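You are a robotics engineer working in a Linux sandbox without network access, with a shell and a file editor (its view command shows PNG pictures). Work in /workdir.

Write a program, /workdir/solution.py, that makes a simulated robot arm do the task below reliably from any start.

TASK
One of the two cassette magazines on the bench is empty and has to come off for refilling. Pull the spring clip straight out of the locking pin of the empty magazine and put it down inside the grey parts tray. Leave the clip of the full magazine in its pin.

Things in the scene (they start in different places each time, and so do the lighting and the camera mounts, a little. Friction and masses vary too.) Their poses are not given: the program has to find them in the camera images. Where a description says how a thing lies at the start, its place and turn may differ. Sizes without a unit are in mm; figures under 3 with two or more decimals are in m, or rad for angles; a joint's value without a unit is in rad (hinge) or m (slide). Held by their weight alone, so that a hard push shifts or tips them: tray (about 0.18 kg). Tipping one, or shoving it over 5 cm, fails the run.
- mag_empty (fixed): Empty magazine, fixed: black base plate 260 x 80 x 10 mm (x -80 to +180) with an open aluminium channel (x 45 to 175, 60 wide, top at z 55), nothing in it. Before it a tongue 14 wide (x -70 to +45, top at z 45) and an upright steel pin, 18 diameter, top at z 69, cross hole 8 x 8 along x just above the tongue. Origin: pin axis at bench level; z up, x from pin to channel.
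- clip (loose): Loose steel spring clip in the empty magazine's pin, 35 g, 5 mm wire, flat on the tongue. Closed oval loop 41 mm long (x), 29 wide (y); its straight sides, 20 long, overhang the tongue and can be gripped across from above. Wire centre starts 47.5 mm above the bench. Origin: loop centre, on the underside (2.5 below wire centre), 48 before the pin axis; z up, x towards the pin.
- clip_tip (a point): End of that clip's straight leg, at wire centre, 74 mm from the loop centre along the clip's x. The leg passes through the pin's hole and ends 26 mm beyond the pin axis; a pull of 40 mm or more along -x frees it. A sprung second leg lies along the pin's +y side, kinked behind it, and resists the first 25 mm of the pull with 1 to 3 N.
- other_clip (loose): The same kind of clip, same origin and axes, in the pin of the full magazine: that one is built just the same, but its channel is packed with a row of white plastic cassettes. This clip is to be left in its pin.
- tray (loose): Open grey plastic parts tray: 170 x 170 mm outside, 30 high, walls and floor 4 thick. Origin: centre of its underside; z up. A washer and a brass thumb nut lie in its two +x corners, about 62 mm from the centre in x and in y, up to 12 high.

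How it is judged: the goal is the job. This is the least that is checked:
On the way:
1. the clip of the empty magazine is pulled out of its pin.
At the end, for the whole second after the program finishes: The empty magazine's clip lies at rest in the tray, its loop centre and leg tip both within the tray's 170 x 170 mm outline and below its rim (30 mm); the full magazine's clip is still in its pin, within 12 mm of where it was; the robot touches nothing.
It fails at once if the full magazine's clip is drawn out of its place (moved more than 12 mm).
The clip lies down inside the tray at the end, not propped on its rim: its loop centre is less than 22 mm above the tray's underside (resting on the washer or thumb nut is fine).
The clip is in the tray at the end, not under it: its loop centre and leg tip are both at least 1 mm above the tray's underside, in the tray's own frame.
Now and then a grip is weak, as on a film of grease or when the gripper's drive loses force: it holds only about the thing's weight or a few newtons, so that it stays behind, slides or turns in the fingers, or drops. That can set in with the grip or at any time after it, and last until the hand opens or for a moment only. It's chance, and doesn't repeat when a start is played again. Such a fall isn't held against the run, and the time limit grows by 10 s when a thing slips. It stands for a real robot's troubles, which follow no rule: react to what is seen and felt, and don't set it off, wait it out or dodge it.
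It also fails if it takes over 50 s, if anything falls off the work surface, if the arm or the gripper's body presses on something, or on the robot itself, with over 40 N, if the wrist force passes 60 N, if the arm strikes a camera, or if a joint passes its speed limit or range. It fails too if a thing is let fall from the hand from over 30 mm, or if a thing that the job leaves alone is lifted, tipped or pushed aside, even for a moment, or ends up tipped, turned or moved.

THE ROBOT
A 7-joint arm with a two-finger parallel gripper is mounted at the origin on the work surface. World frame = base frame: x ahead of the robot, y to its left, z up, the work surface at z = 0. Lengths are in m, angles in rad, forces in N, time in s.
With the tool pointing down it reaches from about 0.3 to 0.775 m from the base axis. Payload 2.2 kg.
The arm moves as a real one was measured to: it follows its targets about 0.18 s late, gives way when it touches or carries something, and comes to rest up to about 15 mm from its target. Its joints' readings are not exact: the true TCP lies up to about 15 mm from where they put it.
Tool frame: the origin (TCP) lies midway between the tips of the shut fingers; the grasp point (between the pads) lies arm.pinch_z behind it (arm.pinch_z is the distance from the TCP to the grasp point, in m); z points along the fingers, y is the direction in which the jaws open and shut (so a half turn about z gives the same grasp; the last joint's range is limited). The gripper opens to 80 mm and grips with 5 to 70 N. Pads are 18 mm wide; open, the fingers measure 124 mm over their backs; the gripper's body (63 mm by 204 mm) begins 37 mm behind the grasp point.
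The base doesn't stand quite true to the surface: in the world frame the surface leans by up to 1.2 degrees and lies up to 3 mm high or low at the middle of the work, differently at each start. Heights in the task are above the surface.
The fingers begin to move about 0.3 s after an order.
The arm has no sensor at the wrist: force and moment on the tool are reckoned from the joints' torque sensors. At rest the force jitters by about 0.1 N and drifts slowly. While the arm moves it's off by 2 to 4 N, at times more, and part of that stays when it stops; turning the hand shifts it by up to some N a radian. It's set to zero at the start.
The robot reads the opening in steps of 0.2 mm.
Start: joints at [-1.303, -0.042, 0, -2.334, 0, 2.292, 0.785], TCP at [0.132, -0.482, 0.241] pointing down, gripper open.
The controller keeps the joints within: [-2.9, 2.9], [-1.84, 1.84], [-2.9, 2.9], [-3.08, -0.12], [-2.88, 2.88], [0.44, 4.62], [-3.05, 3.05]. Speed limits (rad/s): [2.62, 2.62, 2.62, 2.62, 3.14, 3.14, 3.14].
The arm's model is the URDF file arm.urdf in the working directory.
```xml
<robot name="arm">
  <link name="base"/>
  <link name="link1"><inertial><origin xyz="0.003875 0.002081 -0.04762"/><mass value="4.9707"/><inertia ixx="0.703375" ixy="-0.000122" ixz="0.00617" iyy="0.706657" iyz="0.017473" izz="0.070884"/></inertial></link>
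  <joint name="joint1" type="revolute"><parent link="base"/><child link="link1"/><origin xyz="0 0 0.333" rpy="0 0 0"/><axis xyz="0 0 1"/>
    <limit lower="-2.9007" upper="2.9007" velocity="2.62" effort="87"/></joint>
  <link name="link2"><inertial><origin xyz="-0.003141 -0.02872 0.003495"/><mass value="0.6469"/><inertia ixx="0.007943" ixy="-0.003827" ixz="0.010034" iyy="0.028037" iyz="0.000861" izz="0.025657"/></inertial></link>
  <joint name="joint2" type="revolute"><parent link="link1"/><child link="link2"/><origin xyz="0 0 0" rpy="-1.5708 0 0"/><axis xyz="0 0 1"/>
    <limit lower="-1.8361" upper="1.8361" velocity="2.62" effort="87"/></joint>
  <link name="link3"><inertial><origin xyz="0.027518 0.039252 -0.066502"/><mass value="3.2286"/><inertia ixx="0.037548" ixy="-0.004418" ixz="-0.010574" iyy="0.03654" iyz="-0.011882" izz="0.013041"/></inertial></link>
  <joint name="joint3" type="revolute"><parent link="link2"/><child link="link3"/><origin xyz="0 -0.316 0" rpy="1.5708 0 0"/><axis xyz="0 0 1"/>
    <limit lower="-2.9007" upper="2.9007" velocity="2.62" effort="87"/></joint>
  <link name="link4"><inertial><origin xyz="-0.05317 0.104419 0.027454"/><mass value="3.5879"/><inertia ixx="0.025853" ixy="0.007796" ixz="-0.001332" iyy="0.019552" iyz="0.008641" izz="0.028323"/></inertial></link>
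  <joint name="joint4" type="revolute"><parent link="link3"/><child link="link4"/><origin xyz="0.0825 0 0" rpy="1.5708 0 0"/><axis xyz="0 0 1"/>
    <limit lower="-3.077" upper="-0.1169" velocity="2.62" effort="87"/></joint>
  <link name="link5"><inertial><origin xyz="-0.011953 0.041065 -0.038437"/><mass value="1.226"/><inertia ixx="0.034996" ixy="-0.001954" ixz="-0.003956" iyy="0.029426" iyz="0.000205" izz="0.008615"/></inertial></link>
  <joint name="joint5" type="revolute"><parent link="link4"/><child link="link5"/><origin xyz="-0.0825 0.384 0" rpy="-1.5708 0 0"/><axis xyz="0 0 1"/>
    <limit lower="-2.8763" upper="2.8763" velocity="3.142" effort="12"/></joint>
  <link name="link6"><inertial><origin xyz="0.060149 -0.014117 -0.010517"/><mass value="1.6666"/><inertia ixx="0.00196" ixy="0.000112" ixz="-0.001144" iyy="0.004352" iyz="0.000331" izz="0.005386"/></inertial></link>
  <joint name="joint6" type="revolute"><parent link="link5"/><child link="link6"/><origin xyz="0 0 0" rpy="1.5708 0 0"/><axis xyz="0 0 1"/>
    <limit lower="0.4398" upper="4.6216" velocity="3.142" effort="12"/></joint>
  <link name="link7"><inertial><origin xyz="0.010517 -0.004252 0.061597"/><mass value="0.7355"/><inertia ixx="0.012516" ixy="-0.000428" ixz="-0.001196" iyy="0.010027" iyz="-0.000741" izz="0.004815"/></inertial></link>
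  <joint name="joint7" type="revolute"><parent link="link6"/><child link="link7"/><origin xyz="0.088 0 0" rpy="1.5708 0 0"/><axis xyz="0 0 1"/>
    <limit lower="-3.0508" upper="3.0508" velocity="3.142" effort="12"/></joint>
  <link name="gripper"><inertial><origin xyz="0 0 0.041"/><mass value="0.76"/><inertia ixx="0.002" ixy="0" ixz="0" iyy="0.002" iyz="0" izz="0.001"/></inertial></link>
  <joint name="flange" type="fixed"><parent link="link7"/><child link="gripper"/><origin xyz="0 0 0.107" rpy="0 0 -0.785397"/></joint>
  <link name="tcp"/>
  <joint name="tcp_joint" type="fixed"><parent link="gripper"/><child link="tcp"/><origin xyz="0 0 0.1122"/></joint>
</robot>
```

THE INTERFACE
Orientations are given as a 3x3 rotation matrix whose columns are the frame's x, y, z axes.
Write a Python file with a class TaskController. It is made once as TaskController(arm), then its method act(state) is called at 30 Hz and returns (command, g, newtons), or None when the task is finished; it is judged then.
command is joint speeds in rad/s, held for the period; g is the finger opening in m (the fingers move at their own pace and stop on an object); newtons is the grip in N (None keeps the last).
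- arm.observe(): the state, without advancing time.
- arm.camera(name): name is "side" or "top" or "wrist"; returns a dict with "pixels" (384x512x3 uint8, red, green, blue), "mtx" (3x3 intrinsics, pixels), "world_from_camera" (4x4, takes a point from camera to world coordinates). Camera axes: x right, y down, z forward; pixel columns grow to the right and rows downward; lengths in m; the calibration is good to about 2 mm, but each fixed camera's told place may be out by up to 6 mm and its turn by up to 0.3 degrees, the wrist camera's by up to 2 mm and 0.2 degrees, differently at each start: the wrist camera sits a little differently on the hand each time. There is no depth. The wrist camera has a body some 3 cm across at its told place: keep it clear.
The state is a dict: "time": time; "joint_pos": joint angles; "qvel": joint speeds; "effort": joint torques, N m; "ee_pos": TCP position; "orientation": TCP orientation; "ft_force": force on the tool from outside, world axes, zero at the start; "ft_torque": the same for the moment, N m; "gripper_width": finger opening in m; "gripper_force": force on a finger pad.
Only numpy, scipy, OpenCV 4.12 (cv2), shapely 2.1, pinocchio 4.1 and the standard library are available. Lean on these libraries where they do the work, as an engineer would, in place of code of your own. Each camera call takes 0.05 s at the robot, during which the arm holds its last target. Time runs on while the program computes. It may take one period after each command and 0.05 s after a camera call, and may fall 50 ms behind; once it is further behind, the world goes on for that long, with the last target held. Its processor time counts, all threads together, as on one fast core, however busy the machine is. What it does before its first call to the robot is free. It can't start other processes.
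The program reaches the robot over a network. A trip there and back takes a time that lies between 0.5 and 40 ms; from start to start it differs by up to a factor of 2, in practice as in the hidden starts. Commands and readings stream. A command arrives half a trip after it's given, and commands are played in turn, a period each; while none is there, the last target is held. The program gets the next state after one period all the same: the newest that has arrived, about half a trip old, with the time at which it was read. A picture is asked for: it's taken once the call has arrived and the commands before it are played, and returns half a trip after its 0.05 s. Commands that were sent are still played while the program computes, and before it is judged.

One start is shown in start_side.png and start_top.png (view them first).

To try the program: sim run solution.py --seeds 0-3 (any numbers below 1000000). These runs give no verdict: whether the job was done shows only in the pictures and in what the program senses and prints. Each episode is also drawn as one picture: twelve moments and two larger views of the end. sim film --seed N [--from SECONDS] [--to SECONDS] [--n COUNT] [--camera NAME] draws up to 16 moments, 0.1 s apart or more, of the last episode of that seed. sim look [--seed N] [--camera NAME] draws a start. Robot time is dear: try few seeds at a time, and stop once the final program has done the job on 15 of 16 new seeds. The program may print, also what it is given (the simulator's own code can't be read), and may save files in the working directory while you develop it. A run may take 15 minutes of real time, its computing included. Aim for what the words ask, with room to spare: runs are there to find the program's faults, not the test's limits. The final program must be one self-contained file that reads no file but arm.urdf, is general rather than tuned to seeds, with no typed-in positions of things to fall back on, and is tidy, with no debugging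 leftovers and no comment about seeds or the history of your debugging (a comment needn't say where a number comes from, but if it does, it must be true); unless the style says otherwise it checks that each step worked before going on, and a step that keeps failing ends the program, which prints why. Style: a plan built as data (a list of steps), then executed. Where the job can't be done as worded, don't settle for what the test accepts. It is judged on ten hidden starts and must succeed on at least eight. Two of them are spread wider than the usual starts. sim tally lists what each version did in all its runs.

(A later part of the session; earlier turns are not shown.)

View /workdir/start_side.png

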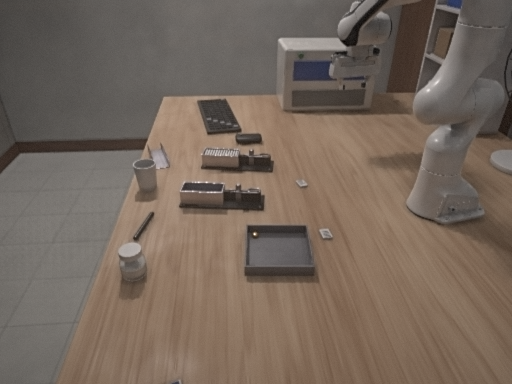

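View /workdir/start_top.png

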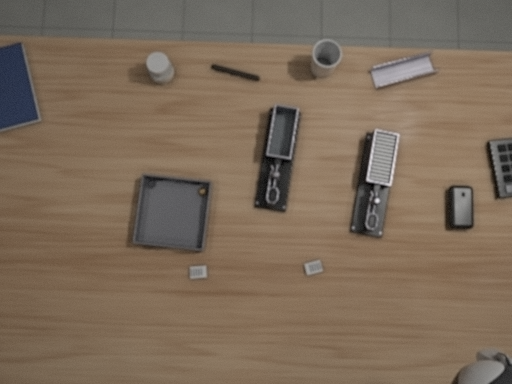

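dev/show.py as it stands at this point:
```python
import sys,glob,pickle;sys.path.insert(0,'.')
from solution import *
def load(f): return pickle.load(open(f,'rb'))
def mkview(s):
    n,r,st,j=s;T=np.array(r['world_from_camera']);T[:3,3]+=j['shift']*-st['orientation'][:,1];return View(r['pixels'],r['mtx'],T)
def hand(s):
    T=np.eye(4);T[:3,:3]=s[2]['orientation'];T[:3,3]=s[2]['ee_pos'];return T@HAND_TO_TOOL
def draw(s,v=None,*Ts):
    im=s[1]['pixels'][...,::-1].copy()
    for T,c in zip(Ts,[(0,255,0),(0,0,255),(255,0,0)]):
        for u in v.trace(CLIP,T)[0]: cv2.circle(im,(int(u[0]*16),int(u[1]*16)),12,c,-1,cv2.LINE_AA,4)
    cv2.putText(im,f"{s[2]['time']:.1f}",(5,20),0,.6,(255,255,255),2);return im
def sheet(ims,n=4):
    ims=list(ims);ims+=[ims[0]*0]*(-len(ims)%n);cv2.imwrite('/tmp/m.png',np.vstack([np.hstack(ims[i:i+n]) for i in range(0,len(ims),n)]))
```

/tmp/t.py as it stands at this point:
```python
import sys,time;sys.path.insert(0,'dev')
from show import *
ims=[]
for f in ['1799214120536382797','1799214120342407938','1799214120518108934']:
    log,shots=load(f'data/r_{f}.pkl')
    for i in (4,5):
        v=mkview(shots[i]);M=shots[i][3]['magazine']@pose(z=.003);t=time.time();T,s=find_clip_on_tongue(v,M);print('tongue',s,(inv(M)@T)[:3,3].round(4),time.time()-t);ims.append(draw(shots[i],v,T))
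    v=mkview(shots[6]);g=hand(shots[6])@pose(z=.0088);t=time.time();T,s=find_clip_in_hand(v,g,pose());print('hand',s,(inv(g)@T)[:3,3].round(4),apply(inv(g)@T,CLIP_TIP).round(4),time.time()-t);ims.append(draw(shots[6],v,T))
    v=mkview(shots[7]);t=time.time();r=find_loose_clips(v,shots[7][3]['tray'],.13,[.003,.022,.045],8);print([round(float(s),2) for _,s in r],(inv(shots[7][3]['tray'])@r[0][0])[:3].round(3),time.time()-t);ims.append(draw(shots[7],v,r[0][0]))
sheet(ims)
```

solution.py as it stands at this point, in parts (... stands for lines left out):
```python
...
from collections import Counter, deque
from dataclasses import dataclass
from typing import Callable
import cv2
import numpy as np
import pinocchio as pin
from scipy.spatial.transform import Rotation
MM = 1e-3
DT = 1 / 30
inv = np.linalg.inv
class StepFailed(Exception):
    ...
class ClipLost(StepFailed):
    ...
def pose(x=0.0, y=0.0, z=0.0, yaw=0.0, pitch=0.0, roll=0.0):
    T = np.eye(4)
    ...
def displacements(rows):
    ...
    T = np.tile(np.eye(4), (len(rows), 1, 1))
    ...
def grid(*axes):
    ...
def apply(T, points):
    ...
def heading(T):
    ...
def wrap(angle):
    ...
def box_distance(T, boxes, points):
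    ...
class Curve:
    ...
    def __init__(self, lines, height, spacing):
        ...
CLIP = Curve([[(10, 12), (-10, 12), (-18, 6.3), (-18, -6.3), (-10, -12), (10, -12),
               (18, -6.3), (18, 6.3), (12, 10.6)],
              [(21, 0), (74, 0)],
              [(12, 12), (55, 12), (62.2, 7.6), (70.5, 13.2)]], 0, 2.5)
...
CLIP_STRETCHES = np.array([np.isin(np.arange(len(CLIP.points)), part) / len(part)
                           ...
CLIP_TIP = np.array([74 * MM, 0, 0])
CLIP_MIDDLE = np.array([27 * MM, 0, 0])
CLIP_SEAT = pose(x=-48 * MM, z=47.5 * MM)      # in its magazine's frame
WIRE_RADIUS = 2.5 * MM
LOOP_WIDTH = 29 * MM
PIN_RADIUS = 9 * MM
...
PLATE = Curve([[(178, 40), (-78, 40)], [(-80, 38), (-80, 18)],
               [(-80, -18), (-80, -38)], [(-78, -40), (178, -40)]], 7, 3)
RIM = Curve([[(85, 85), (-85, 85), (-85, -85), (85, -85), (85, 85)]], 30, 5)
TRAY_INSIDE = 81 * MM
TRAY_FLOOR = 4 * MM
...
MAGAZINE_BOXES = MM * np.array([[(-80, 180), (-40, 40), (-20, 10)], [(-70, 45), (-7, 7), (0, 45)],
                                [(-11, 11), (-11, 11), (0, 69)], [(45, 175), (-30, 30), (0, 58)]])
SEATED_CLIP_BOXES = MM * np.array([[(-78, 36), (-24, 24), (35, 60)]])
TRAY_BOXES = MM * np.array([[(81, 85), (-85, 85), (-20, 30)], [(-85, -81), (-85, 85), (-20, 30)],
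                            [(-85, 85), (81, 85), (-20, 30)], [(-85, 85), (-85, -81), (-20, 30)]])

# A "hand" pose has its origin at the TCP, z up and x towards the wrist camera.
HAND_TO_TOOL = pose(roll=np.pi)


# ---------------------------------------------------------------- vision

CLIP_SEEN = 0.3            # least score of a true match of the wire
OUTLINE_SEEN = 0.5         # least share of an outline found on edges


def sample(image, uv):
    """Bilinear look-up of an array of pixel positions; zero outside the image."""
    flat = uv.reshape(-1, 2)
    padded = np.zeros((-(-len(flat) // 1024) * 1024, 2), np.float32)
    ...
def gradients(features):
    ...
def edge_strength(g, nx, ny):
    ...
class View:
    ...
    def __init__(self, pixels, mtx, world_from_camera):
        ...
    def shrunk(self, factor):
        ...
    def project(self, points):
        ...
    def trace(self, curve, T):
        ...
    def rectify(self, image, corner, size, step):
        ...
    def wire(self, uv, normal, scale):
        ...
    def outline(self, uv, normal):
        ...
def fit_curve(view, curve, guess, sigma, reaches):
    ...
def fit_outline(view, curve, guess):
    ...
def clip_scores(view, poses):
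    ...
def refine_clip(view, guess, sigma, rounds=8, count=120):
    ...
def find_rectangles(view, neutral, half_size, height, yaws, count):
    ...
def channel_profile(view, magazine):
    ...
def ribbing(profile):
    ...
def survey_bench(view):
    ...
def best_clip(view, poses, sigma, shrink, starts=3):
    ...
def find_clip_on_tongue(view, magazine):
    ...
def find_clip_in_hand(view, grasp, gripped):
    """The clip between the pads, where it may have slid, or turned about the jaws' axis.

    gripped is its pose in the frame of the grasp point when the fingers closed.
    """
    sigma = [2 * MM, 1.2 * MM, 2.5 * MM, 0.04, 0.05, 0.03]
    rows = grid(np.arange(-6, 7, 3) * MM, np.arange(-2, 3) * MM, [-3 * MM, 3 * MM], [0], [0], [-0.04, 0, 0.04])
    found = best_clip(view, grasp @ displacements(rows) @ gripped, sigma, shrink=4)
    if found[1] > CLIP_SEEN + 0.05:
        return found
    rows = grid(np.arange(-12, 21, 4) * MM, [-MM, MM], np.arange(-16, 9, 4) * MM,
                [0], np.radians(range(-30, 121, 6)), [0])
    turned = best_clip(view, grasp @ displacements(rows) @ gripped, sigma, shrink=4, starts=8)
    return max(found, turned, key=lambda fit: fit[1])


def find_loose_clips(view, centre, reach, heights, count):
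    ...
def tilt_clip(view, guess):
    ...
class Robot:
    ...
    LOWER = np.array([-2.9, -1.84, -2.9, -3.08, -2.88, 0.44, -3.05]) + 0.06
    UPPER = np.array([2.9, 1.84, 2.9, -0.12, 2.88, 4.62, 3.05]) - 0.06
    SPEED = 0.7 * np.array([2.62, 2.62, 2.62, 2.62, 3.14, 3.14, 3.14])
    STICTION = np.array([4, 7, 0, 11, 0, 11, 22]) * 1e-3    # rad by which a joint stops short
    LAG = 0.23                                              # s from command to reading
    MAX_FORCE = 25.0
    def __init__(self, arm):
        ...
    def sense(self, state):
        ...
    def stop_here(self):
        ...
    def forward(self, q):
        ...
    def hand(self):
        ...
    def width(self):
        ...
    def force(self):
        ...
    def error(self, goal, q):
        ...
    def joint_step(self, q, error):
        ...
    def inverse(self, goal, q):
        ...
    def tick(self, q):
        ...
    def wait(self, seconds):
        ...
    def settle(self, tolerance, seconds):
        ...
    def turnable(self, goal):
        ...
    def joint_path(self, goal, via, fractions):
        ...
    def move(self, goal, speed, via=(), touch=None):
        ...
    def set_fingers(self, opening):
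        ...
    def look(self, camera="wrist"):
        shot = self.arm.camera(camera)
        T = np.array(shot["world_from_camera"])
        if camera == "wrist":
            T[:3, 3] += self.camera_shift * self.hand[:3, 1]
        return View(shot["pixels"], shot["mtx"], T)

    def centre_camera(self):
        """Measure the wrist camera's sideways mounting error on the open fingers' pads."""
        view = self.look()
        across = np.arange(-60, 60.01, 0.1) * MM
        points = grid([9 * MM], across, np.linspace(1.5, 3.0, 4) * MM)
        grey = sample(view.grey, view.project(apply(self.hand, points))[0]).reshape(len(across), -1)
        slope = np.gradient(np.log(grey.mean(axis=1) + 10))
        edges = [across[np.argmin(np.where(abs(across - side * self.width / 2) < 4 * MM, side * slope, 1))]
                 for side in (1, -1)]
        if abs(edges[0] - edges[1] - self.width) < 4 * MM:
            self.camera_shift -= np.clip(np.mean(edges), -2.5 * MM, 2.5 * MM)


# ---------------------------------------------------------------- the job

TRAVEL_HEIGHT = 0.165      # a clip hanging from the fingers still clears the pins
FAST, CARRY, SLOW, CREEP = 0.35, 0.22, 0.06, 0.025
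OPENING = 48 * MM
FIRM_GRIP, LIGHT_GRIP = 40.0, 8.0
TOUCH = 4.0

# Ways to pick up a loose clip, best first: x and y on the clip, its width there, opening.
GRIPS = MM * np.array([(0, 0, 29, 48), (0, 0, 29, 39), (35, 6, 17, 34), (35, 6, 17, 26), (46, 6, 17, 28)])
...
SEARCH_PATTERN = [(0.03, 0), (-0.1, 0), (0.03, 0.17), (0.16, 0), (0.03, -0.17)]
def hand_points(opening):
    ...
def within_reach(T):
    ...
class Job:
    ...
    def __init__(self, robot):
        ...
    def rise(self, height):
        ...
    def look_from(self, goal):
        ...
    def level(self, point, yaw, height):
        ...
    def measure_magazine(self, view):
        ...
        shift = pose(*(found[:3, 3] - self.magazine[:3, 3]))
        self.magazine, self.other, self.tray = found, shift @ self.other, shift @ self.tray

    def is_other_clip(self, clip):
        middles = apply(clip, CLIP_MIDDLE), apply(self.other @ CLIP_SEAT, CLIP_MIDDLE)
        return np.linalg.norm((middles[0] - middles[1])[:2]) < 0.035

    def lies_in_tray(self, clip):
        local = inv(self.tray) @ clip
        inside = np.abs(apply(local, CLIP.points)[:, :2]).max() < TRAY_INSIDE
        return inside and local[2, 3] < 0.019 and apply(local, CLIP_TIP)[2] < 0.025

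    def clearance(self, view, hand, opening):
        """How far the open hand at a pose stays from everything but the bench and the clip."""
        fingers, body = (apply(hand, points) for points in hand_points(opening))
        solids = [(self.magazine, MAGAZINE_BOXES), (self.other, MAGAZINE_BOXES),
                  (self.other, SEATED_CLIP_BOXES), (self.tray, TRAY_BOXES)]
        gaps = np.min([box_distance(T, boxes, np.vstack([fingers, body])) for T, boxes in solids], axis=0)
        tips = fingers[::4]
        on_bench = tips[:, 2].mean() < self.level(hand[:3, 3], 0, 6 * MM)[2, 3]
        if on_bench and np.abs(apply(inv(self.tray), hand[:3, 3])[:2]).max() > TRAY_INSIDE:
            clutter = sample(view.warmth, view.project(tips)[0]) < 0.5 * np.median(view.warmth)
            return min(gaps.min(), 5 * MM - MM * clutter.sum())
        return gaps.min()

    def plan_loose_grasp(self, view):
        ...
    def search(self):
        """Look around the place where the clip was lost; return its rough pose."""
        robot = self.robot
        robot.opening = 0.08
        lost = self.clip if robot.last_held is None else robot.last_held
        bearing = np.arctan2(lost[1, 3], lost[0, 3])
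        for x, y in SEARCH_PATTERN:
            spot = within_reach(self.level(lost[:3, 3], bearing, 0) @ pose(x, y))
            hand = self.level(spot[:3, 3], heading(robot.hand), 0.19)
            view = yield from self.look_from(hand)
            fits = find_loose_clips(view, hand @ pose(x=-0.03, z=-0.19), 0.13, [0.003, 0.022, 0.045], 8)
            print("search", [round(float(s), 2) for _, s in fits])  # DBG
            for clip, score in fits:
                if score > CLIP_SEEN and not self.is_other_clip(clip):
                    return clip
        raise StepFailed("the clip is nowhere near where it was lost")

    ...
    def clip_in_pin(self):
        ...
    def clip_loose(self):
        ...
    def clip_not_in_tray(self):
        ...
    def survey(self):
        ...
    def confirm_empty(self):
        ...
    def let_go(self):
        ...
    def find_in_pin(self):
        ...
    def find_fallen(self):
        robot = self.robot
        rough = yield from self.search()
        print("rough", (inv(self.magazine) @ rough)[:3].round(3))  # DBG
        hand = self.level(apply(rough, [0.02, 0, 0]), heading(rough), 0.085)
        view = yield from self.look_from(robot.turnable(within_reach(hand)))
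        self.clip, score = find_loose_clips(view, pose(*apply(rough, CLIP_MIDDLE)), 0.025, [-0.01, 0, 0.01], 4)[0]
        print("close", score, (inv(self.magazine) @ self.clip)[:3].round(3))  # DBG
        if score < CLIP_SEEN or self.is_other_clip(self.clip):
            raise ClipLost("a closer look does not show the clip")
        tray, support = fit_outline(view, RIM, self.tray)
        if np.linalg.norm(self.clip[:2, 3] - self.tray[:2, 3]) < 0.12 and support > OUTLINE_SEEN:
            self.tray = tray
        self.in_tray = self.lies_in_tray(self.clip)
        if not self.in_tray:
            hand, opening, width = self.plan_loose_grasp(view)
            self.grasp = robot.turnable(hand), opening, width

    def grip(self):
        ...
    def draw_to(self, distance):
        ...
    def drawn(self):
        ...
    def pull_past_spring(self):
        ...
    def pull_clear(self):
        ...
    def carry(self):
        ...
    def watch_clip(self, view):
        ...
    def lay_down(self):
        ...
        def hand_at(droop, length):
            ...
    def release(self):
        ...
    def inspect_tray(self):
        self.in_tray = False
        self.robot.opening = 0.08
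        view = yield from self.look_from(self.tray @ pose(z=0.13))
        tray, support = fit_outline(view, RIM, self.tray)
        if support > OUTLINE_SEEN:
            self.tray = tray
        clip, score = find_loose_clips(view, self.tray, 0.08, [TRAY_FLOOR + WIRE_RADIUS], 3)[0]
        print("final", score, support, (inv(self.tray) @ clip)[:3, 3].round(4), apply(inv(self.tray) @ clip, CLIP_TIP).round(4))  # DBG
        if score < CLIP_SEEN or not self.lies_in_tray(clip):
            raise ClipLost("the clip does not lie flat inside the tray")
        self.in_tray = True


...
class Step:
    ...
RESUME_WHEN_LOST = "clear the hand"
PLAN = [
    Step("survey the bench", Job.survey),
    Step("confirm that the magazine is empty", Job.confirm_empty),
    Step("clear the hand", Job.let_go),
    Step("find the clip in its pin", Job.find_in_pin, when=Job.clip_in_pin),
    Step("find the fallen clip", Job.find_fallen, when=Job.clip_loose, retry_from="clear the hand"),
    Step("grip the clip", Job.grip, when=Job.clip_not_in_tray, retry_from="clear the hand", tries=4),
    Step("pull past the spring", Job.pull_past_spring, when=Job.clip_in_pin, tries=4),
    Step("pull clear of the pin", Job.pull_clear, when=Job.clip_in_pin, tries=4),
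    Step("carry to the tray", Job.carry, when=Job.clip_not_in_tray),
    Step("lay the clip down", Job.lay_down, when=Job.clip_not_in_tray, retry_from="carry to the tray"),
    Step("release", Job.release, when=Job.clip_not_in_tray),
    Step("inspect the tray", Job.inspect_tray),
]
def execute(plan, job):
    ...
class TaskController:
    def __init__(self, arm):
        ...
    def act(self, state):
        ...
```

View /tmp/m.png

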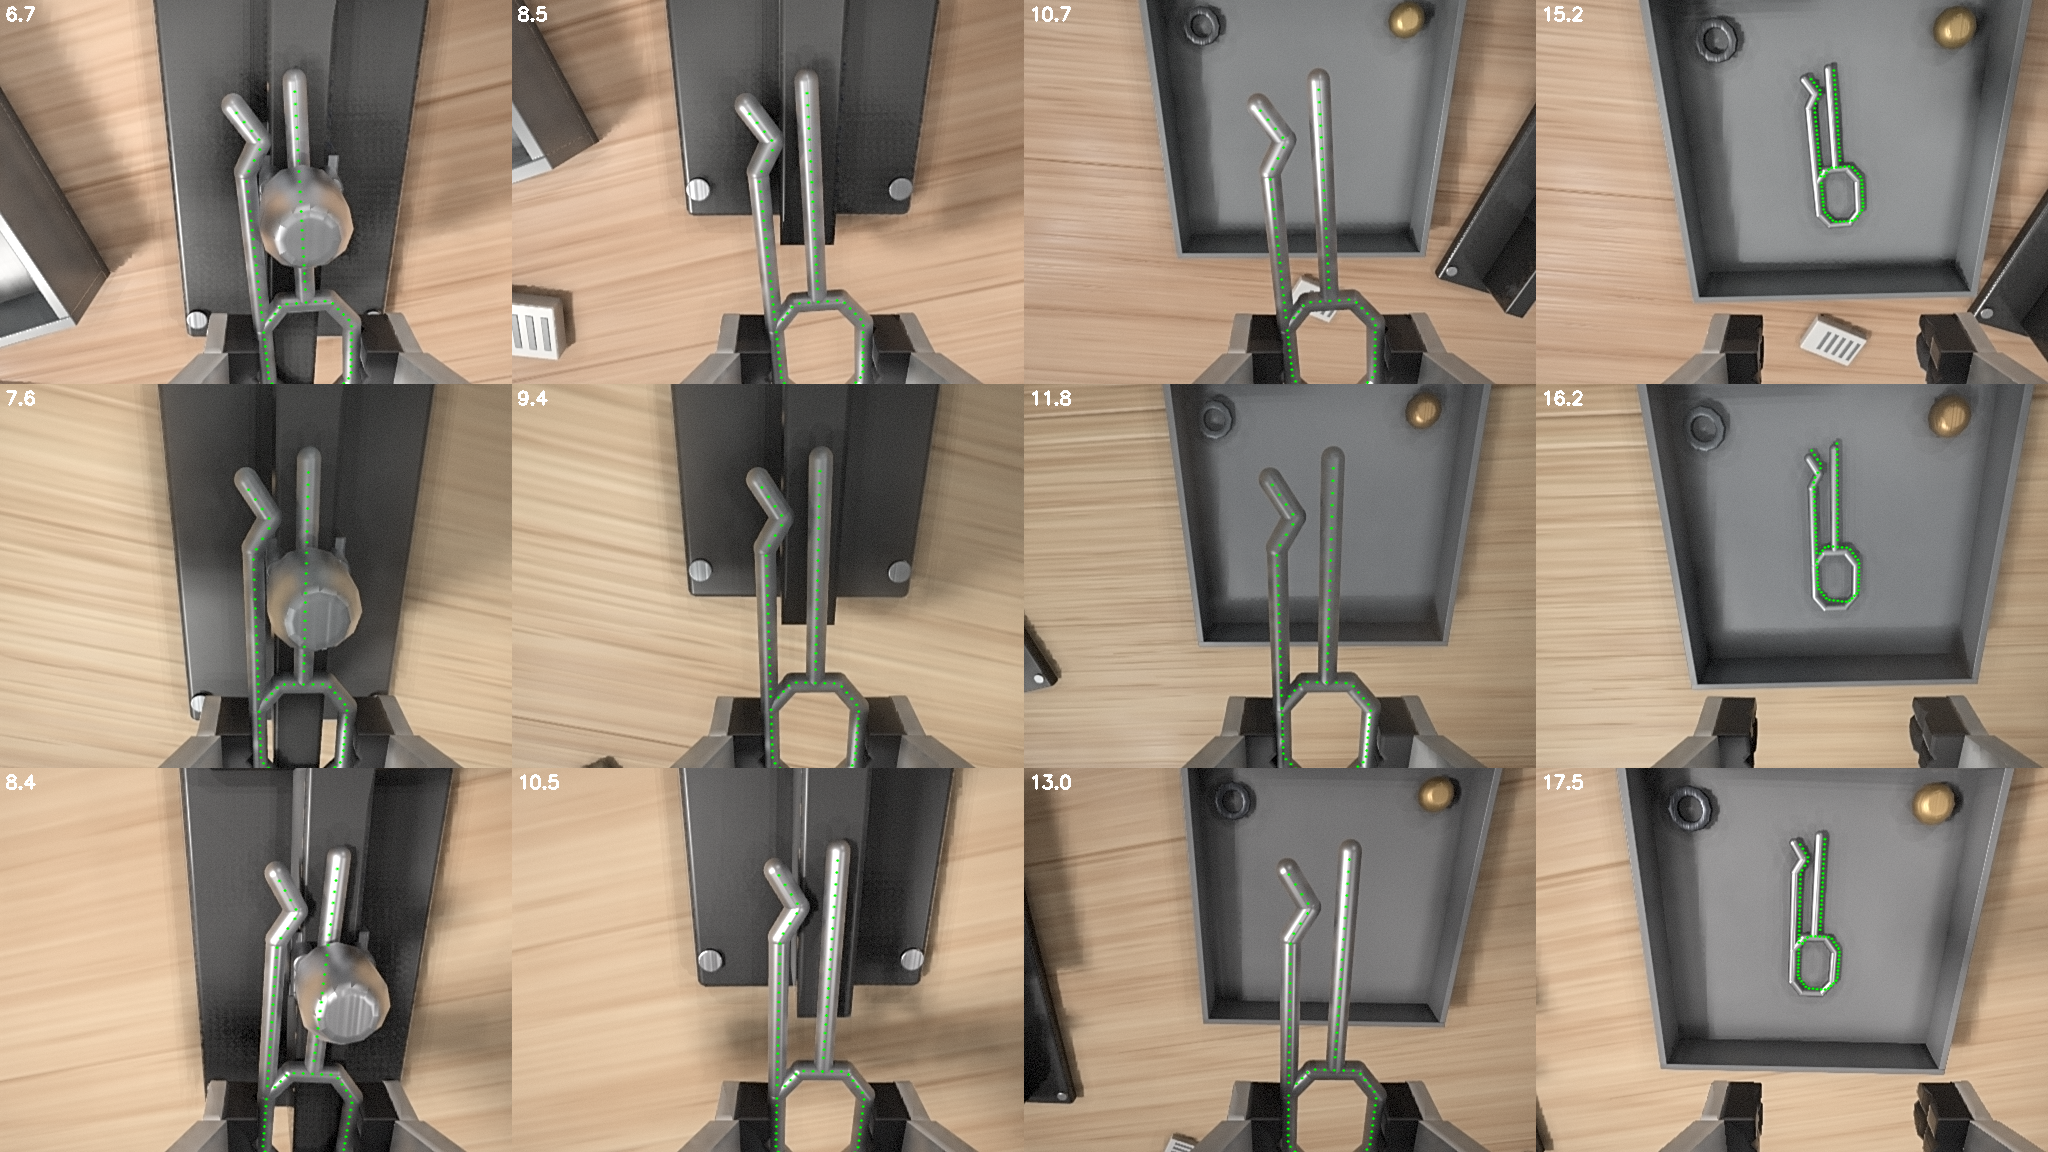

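```bash
cd /workdir; cat > /tmp/t.py <<'E'
import sys,time;sys.path.insert(0,'dev')
from show import *
import solution
ims=[]
for f in ['1799214120536382797','1799214120342407938','1799214120518108934']:
    log,shots=load(f'data/r_{f}.pkl')
    s=shots[0];v=View(**s[1]);H=hand(s)
    im=v.rectify(s[1]['pixels'],H@pose(.009,.065,-.004)@np.array([[0,0,1,0],[-1,0,0,0],[0,1,0,0],[0,0,0,1.]]),(1300,240),.0001)[...,::-1]
    im=(255*(im/255)**.6).astype(np.uint8).copy()
    for y in (-50,-40,40,50): cv2.line(im,(650+y*10,0),(650+y*10,240),(0,255,0))
    cv2.line(im,(0,40),(1300,40),(0,255,0));ims.append(im)
    s=shots[6];v=View(**s[1]);g=hand(s)@pose(z=.0088)
    for r in (2.1,2.3,2.5,2.7):
        solution.WIRE_RADIUS=r*1e-3;T,sc=find_clip_in_hand(v,g,pose());print(r,round(sc,3),(inv(g)@T)[:3,3].round(4))
cv2.imwrite('/tmp/m.png',np.vstack(ims))
E
python3 /tmp/t.py
```

View /tmp/m.png

```text
2.1 0.367 [-0.0019 -0.0004  0.0003]
2.3 0.385 [ 0.0003 -0.0003  0.0018]
2.5 0.374 [ 0.0006 -0.0001  0.0027]
2.7 0.287 [ 0.0004 -0.0001  0.0027]
2.1 0.374 [-0.0018  0.0019 -0.0008]
2.3 0.409 [0.0019 0.002  0.002 ]
2.5 0.406 [0.0017 0.0024 0.0033]
2.7 0.325 [0.0015 0.0023 0.003 ]
2.1 0.429 [-0.0006  0.0001  0.0013]
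2.3 0.365 [-0.0011  0.0001  0.0002]
2.5 0.356 [-0.0004  0.0006  0.0022]
2.7 0.298 [-0.0002  0.0006  0.0031]
```

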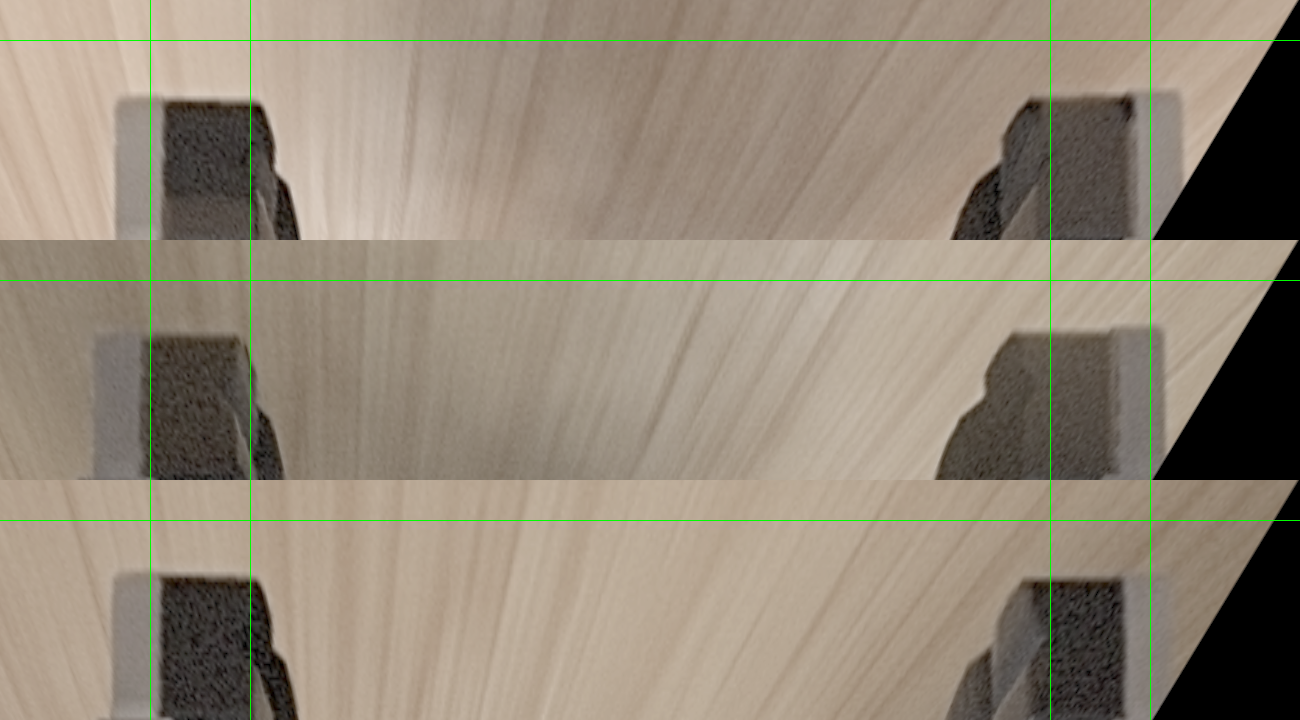

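```bash
cd /workdir; cat > dev/ed.py <<'E'
s=open('solution.py').read()
def rep(a,b,n=1):
    global s
    assert s.count(a)==n,(s.count(a),a)
    s=s.replace(a,b)
def between(a,b,new):
    global s
    i=s.index(a); j=s.index(b,i) if b else len(s); s=s[:i]+new+s[j:]
def save(): open('solution.py','w').write(s)
E
python3 - <<'E'
import sys;sys.path.insert(0,'dev')
from ed import *
between("    def centre_camera","# ---------------------------------------------------------------- the job",'''    def centre_camera(self):
        """Measure the wrist camera's sideways mounting error on the open fingers.

        The marks used are the lines where the black pads meet the grey fingers.
        """
        view = self.look()
        mark = self.width / 2 + 8.3 * MM
        across = mark + np.arange(-3, 3.01, 0.1) * MM
        found = []
        for side in (1, -1):
            points = apply(self.hand, grid([9 * MM], side * across, np.linspace(9, 15, 12) * MM))
            grey = sample(view.grey, view.project(points)[0]).reshape(len(across), -1).mean(axis=1)
            found.append(across[np.argmax(np.gradient(grey))])
        if abs(np.mean(found) - mark) < MM:
            self.camera_shift -= (found[0] - found[1]) / 2


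''')
rep('''CLIP_SEEN = 0.3            # least score of a true match of the wire
''','''CLIP_FOUND = 0.3           # least score of a match of the wire in an open search
CLIP_SEEN = 0.2            # the same where it is expected, and partly hidden by pin or fingers
''')
rep("if found[1] > CLIP_SEEN + 0.05:","if found[1] > CLIP_FOUND:")
rep("if score > CLIP_SEEN and not self.is_other_clip(clip)","if score > CLIP_FOUND and not self.is_other_clip(clip)")
rep("if score < CLIP_SEEN or self.is_other_clip","if score < CLIP_FOUND or self.is_other_clip")
rep("if score < CLIP_SEEN or not self.lies","if score < CLIP_FOUND or not self.lies")
between("    def lies_in_tray","    def clearance",'''    def lies_in_tray(self, clip):
        """Inside the walls, and either low or too far from them to be leaning on one."""
        local = inv(self.tray) @ clip
        gap = TRAY_INSIDE - np.abs(apply(local, CLIP.points)[:, :2]).max()
        low = local[2, 3] < 0.018 and apply(local, CLIP_TIP)[2] < 0.024
        return gap > 8 * MM or (gap > -MM and low)

''')
save()
E
cat solution.py dev/wrap.py > dev/run.py; sim run dev/run.py --seeds 3-6
```

```text
seed 3: ran (18.27 s, 0.37 s of it while the program computed)
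  peaks (forces smoothed over 0.04 s; joint_speed as a share of its limit): {'wrist_N': 5.52, 'joint_speed': 0.46}
  printed:
    data/r_1799214392582251419.pkl
    shift -0.0004500000000000025
       ok survey the bench 0.0
    plate 1.0 [ 0.0077 -0.0059  0.0052]
    ribbing 56 0.0037000622
       ok confirm that the magazine is empty 2.6
       ok clear the hand 2.6
    plate 0.978021978021978 [-0.0027  0.0057 -0.0009]
    clip 0.47049095801671953 [-0.0466 -0.0001  0.05  ]
       ok find the clip in its pin 3.9
    at grasp [-0.0004  0.0002 -0.0012  0.0004  0.0011 -0.0017]
    width 0.027788999999999998 39.95646052186203
       ok grip the clip 6.5
    drawn 0.33271696615749713 [-0.0763 -0.001   0.0436] 0.027788999999999998 39.98754906031536
       ok pull past the spring 7.9
    drawn 0.3544303969162113 [-0.1001 -0.0009  0.0466] 0.027788999999999998 39.97162835337804
       ok pull clear of the pin 8.9
    tray 0.9558823529411765 [ 0.001  -0.0097  0.0036]
    held 0.2847437609268565 [ 0.0707  0.0001 -0.0088] [-0.0028  0.     -0.0002]
       ok carry to the tray 11.4
    touch [ 0.0006 -0.0004 -0.0012]
       ok lay the clip down 14.7
       ok release 15.9
    final 0.5423964783553586 0.9926470588235294 [-0.0256 -0.0075  0.0014] [ 0.0482 -0.0082 -0.0032]
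       ok inspect the tray 16.8
    16.8 s: done, the clip lies in the tray.
seed 4: ran (20.63 s, 0.29 s of it while the program computed)
  peaks (forces smoothed over 0.04 s; joint_speed as a share of its limit): {'wrist_N': 7.8, 'joint_speed': 0.43}
  printed:
    data/r_1799214392506966356.pkl
    shift 0.0
       ok survey the bench 0.0
    plate 1.0 [ 0.0114 -0.0003  0.0079]
    ribbing 48 0.0049510677
       ok confirm that the magazine is empty 4.5
       ok clear the hand 4.5
    plate 0.978494623655914 [-0.0054  0.0035  0.0012]
    clip 0.4815511313285522 [-0.0468  0.0002  0.0481]
       ok find the clip in its pin 5.7
    at grasp [ 0.0006  0.0008 -0.      0.0002 -0.0013 -0.0006]
    width 0.027788999999999998 40.06300874578301
       ok grip the clip 8.3
    drawn 0.3438235156755709 [-0.0721  0.0028  0.0459] 0.027788999999999998 40.06331623895676
       ok pull past the spring 9.7
    drawn 0.4334702645533681 [-0.1055  0.0043  0.0467] 0.027788999999999998 40.05905162135605
       ok pull clear of the pin 11.1
    tray 0.9595959595959596 [ 0.0092 -0.0072  0.0001]
    held 0.3430438324360223 [0.0707 0.001  0.002 ] [-0.0031  0.0001 -0.0029]
       ok carry to the tray 14.2
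    touch [-0.0023 -0.0004  0.001 ]
       ok lay the clip down 16.9
       ok release 18.2
    final 0.37043181167597866 0.9705882352941176 [-0.0261 -0.0015  0.0031] [ 0.0474 -0.003  -0.0056]
       ok inspect the tray 19.1
    19.1 s: done, the clip lies in the tray.
seed 5: ran (17.67 s, 0.24 s of it while the program computed)
  peaks (forces smoothed over 0.04 s; joint_speed as a share of its limit): {'wrist_N': 8.2, 'joint_speed': 0.47}
  printed:
    data/r_1799214392450389345.pkl
    shift 0.0
       ok survey the bench 0.0
    plate 1.0 [ 0.0057 -0.0072  0.0039]
    ribbing 60 0.006591176
       ok confirm that the magazine is empty 2.2
       ok clear the hand 2.2
    plate 0.9777777777777777 [-0.0027  0.0058 -0.0015]
    clip 0.4922565985719852 [-0.0469  0.0001  0.0486]
       ok find the clip in its pin 3.5
    at grasp [-0.0012  0.0004 -0.0006  0.0007  0.0009 -0.0013]
    width 0.027946 39.98850224073976
       ok grip the clip 6.2
    drawn 0.3907623865266604 [-0.0787  0.0011  0.0456] 0.027946 39.9896095180884
       ok pull past the spring 7.2
    drawn 0.41290772048776525 [-0.0988  0.0004  0.046 ] 0.027946 39.98900498030707
       ok pull clear of the pin 8.2
    tray 0.9595959595959596 [0.0097 0.001  0.0091]
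    held 0.41375099999785947 [0.073  0.0006 0.0023] [-0.0009 -0.0003 -0.0003]
       ok carry to the tray 11.6
    touch [-0.0027 -0.0023  0.0006]
       ok lay the clip down 14.1
       ok release 15.4
    final 0.5490655374592576 0.9705882352941176 [-0.0265 -0.0086 -0.0004] [ 0.0474 -0.006   0.002 ]
       ok inspect the tray 16.2
    16.2 s: done, the clip lies in the tray.
seed 6: ran (19.27 s, 0.25 s of it while the program computed)
  peaks (forces smoothed over 0.04 s; joint_speed as a share of its limit): {'wrist_N': 12.46, 'joint_speed': 0.35}
  printed:
    data/r_1799214392604608415.pkl
    shift 4.999999999999796e-05
       ok survey the bench 0.0
    plate 1.0 [-0.0019 -0.011   0.0113]
    ribbing 64 0.010371909
       ok confirm that the magazine is empty 3.1
       ok clear the hand 3.1
    plate 0.9891304347826086 [-0.0016  0.0054 -0.0011]
    clip 0.4282073871292916 [-0.0457  0.0002  0.0497]
       ok find the clip in its pin 4.3
    at grasp [ 0.0008 -0.0001  0.0002 -0.0027 -0.0004  0.0045]
    width 0.027788999999999998 40.02121155965142
       ok grip the clip 7.2
    drawn 0.320490885169741 [-0.0758 -0.0018  0.044 ] 0.027788999999999998 40.049694475892466
       ok pull past the spring 8.6
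    drawn 0.38689344468137427 [-0.0968 -0.0005  0.0478] 0.027788999999999998 40.01141925458796
       ok pull clear of the pin 9.9
    tray 0.9591836734693877 [0.0154 0.0062 0.0028]
    held 0.40818918811393123 [0.0736 0.0011 0.0031] [-0.0002  0.0001 -0.001 ]
       ok carry to the tray 13.1
    touch [-0.0016 -0.0005 -0.0024]
       ok lay the clip down 15.8
    15.9 s: 'release' failed: the hand met an unexpected force
       ok release 17.1
    final 0.5112304179122558 0.9779411764705882 [-0.0221 -0.0008  0.0045] [ 0.0519 -0.001   0.002 ]
       ok inspect the tray 17.8
    17.8 s: done, the clip lies in the tray.
seed 3 drawn, picture: /workdir/pics/film_26_3.png
seed 4 drawn, picture: /workdir/pics/film_26_4.png
seed 5 drawn, picture: /workdir/pics/film_26_5.png
seed 6 drawn, picture: /workdir/pics/film_26_6.png
4 run
```

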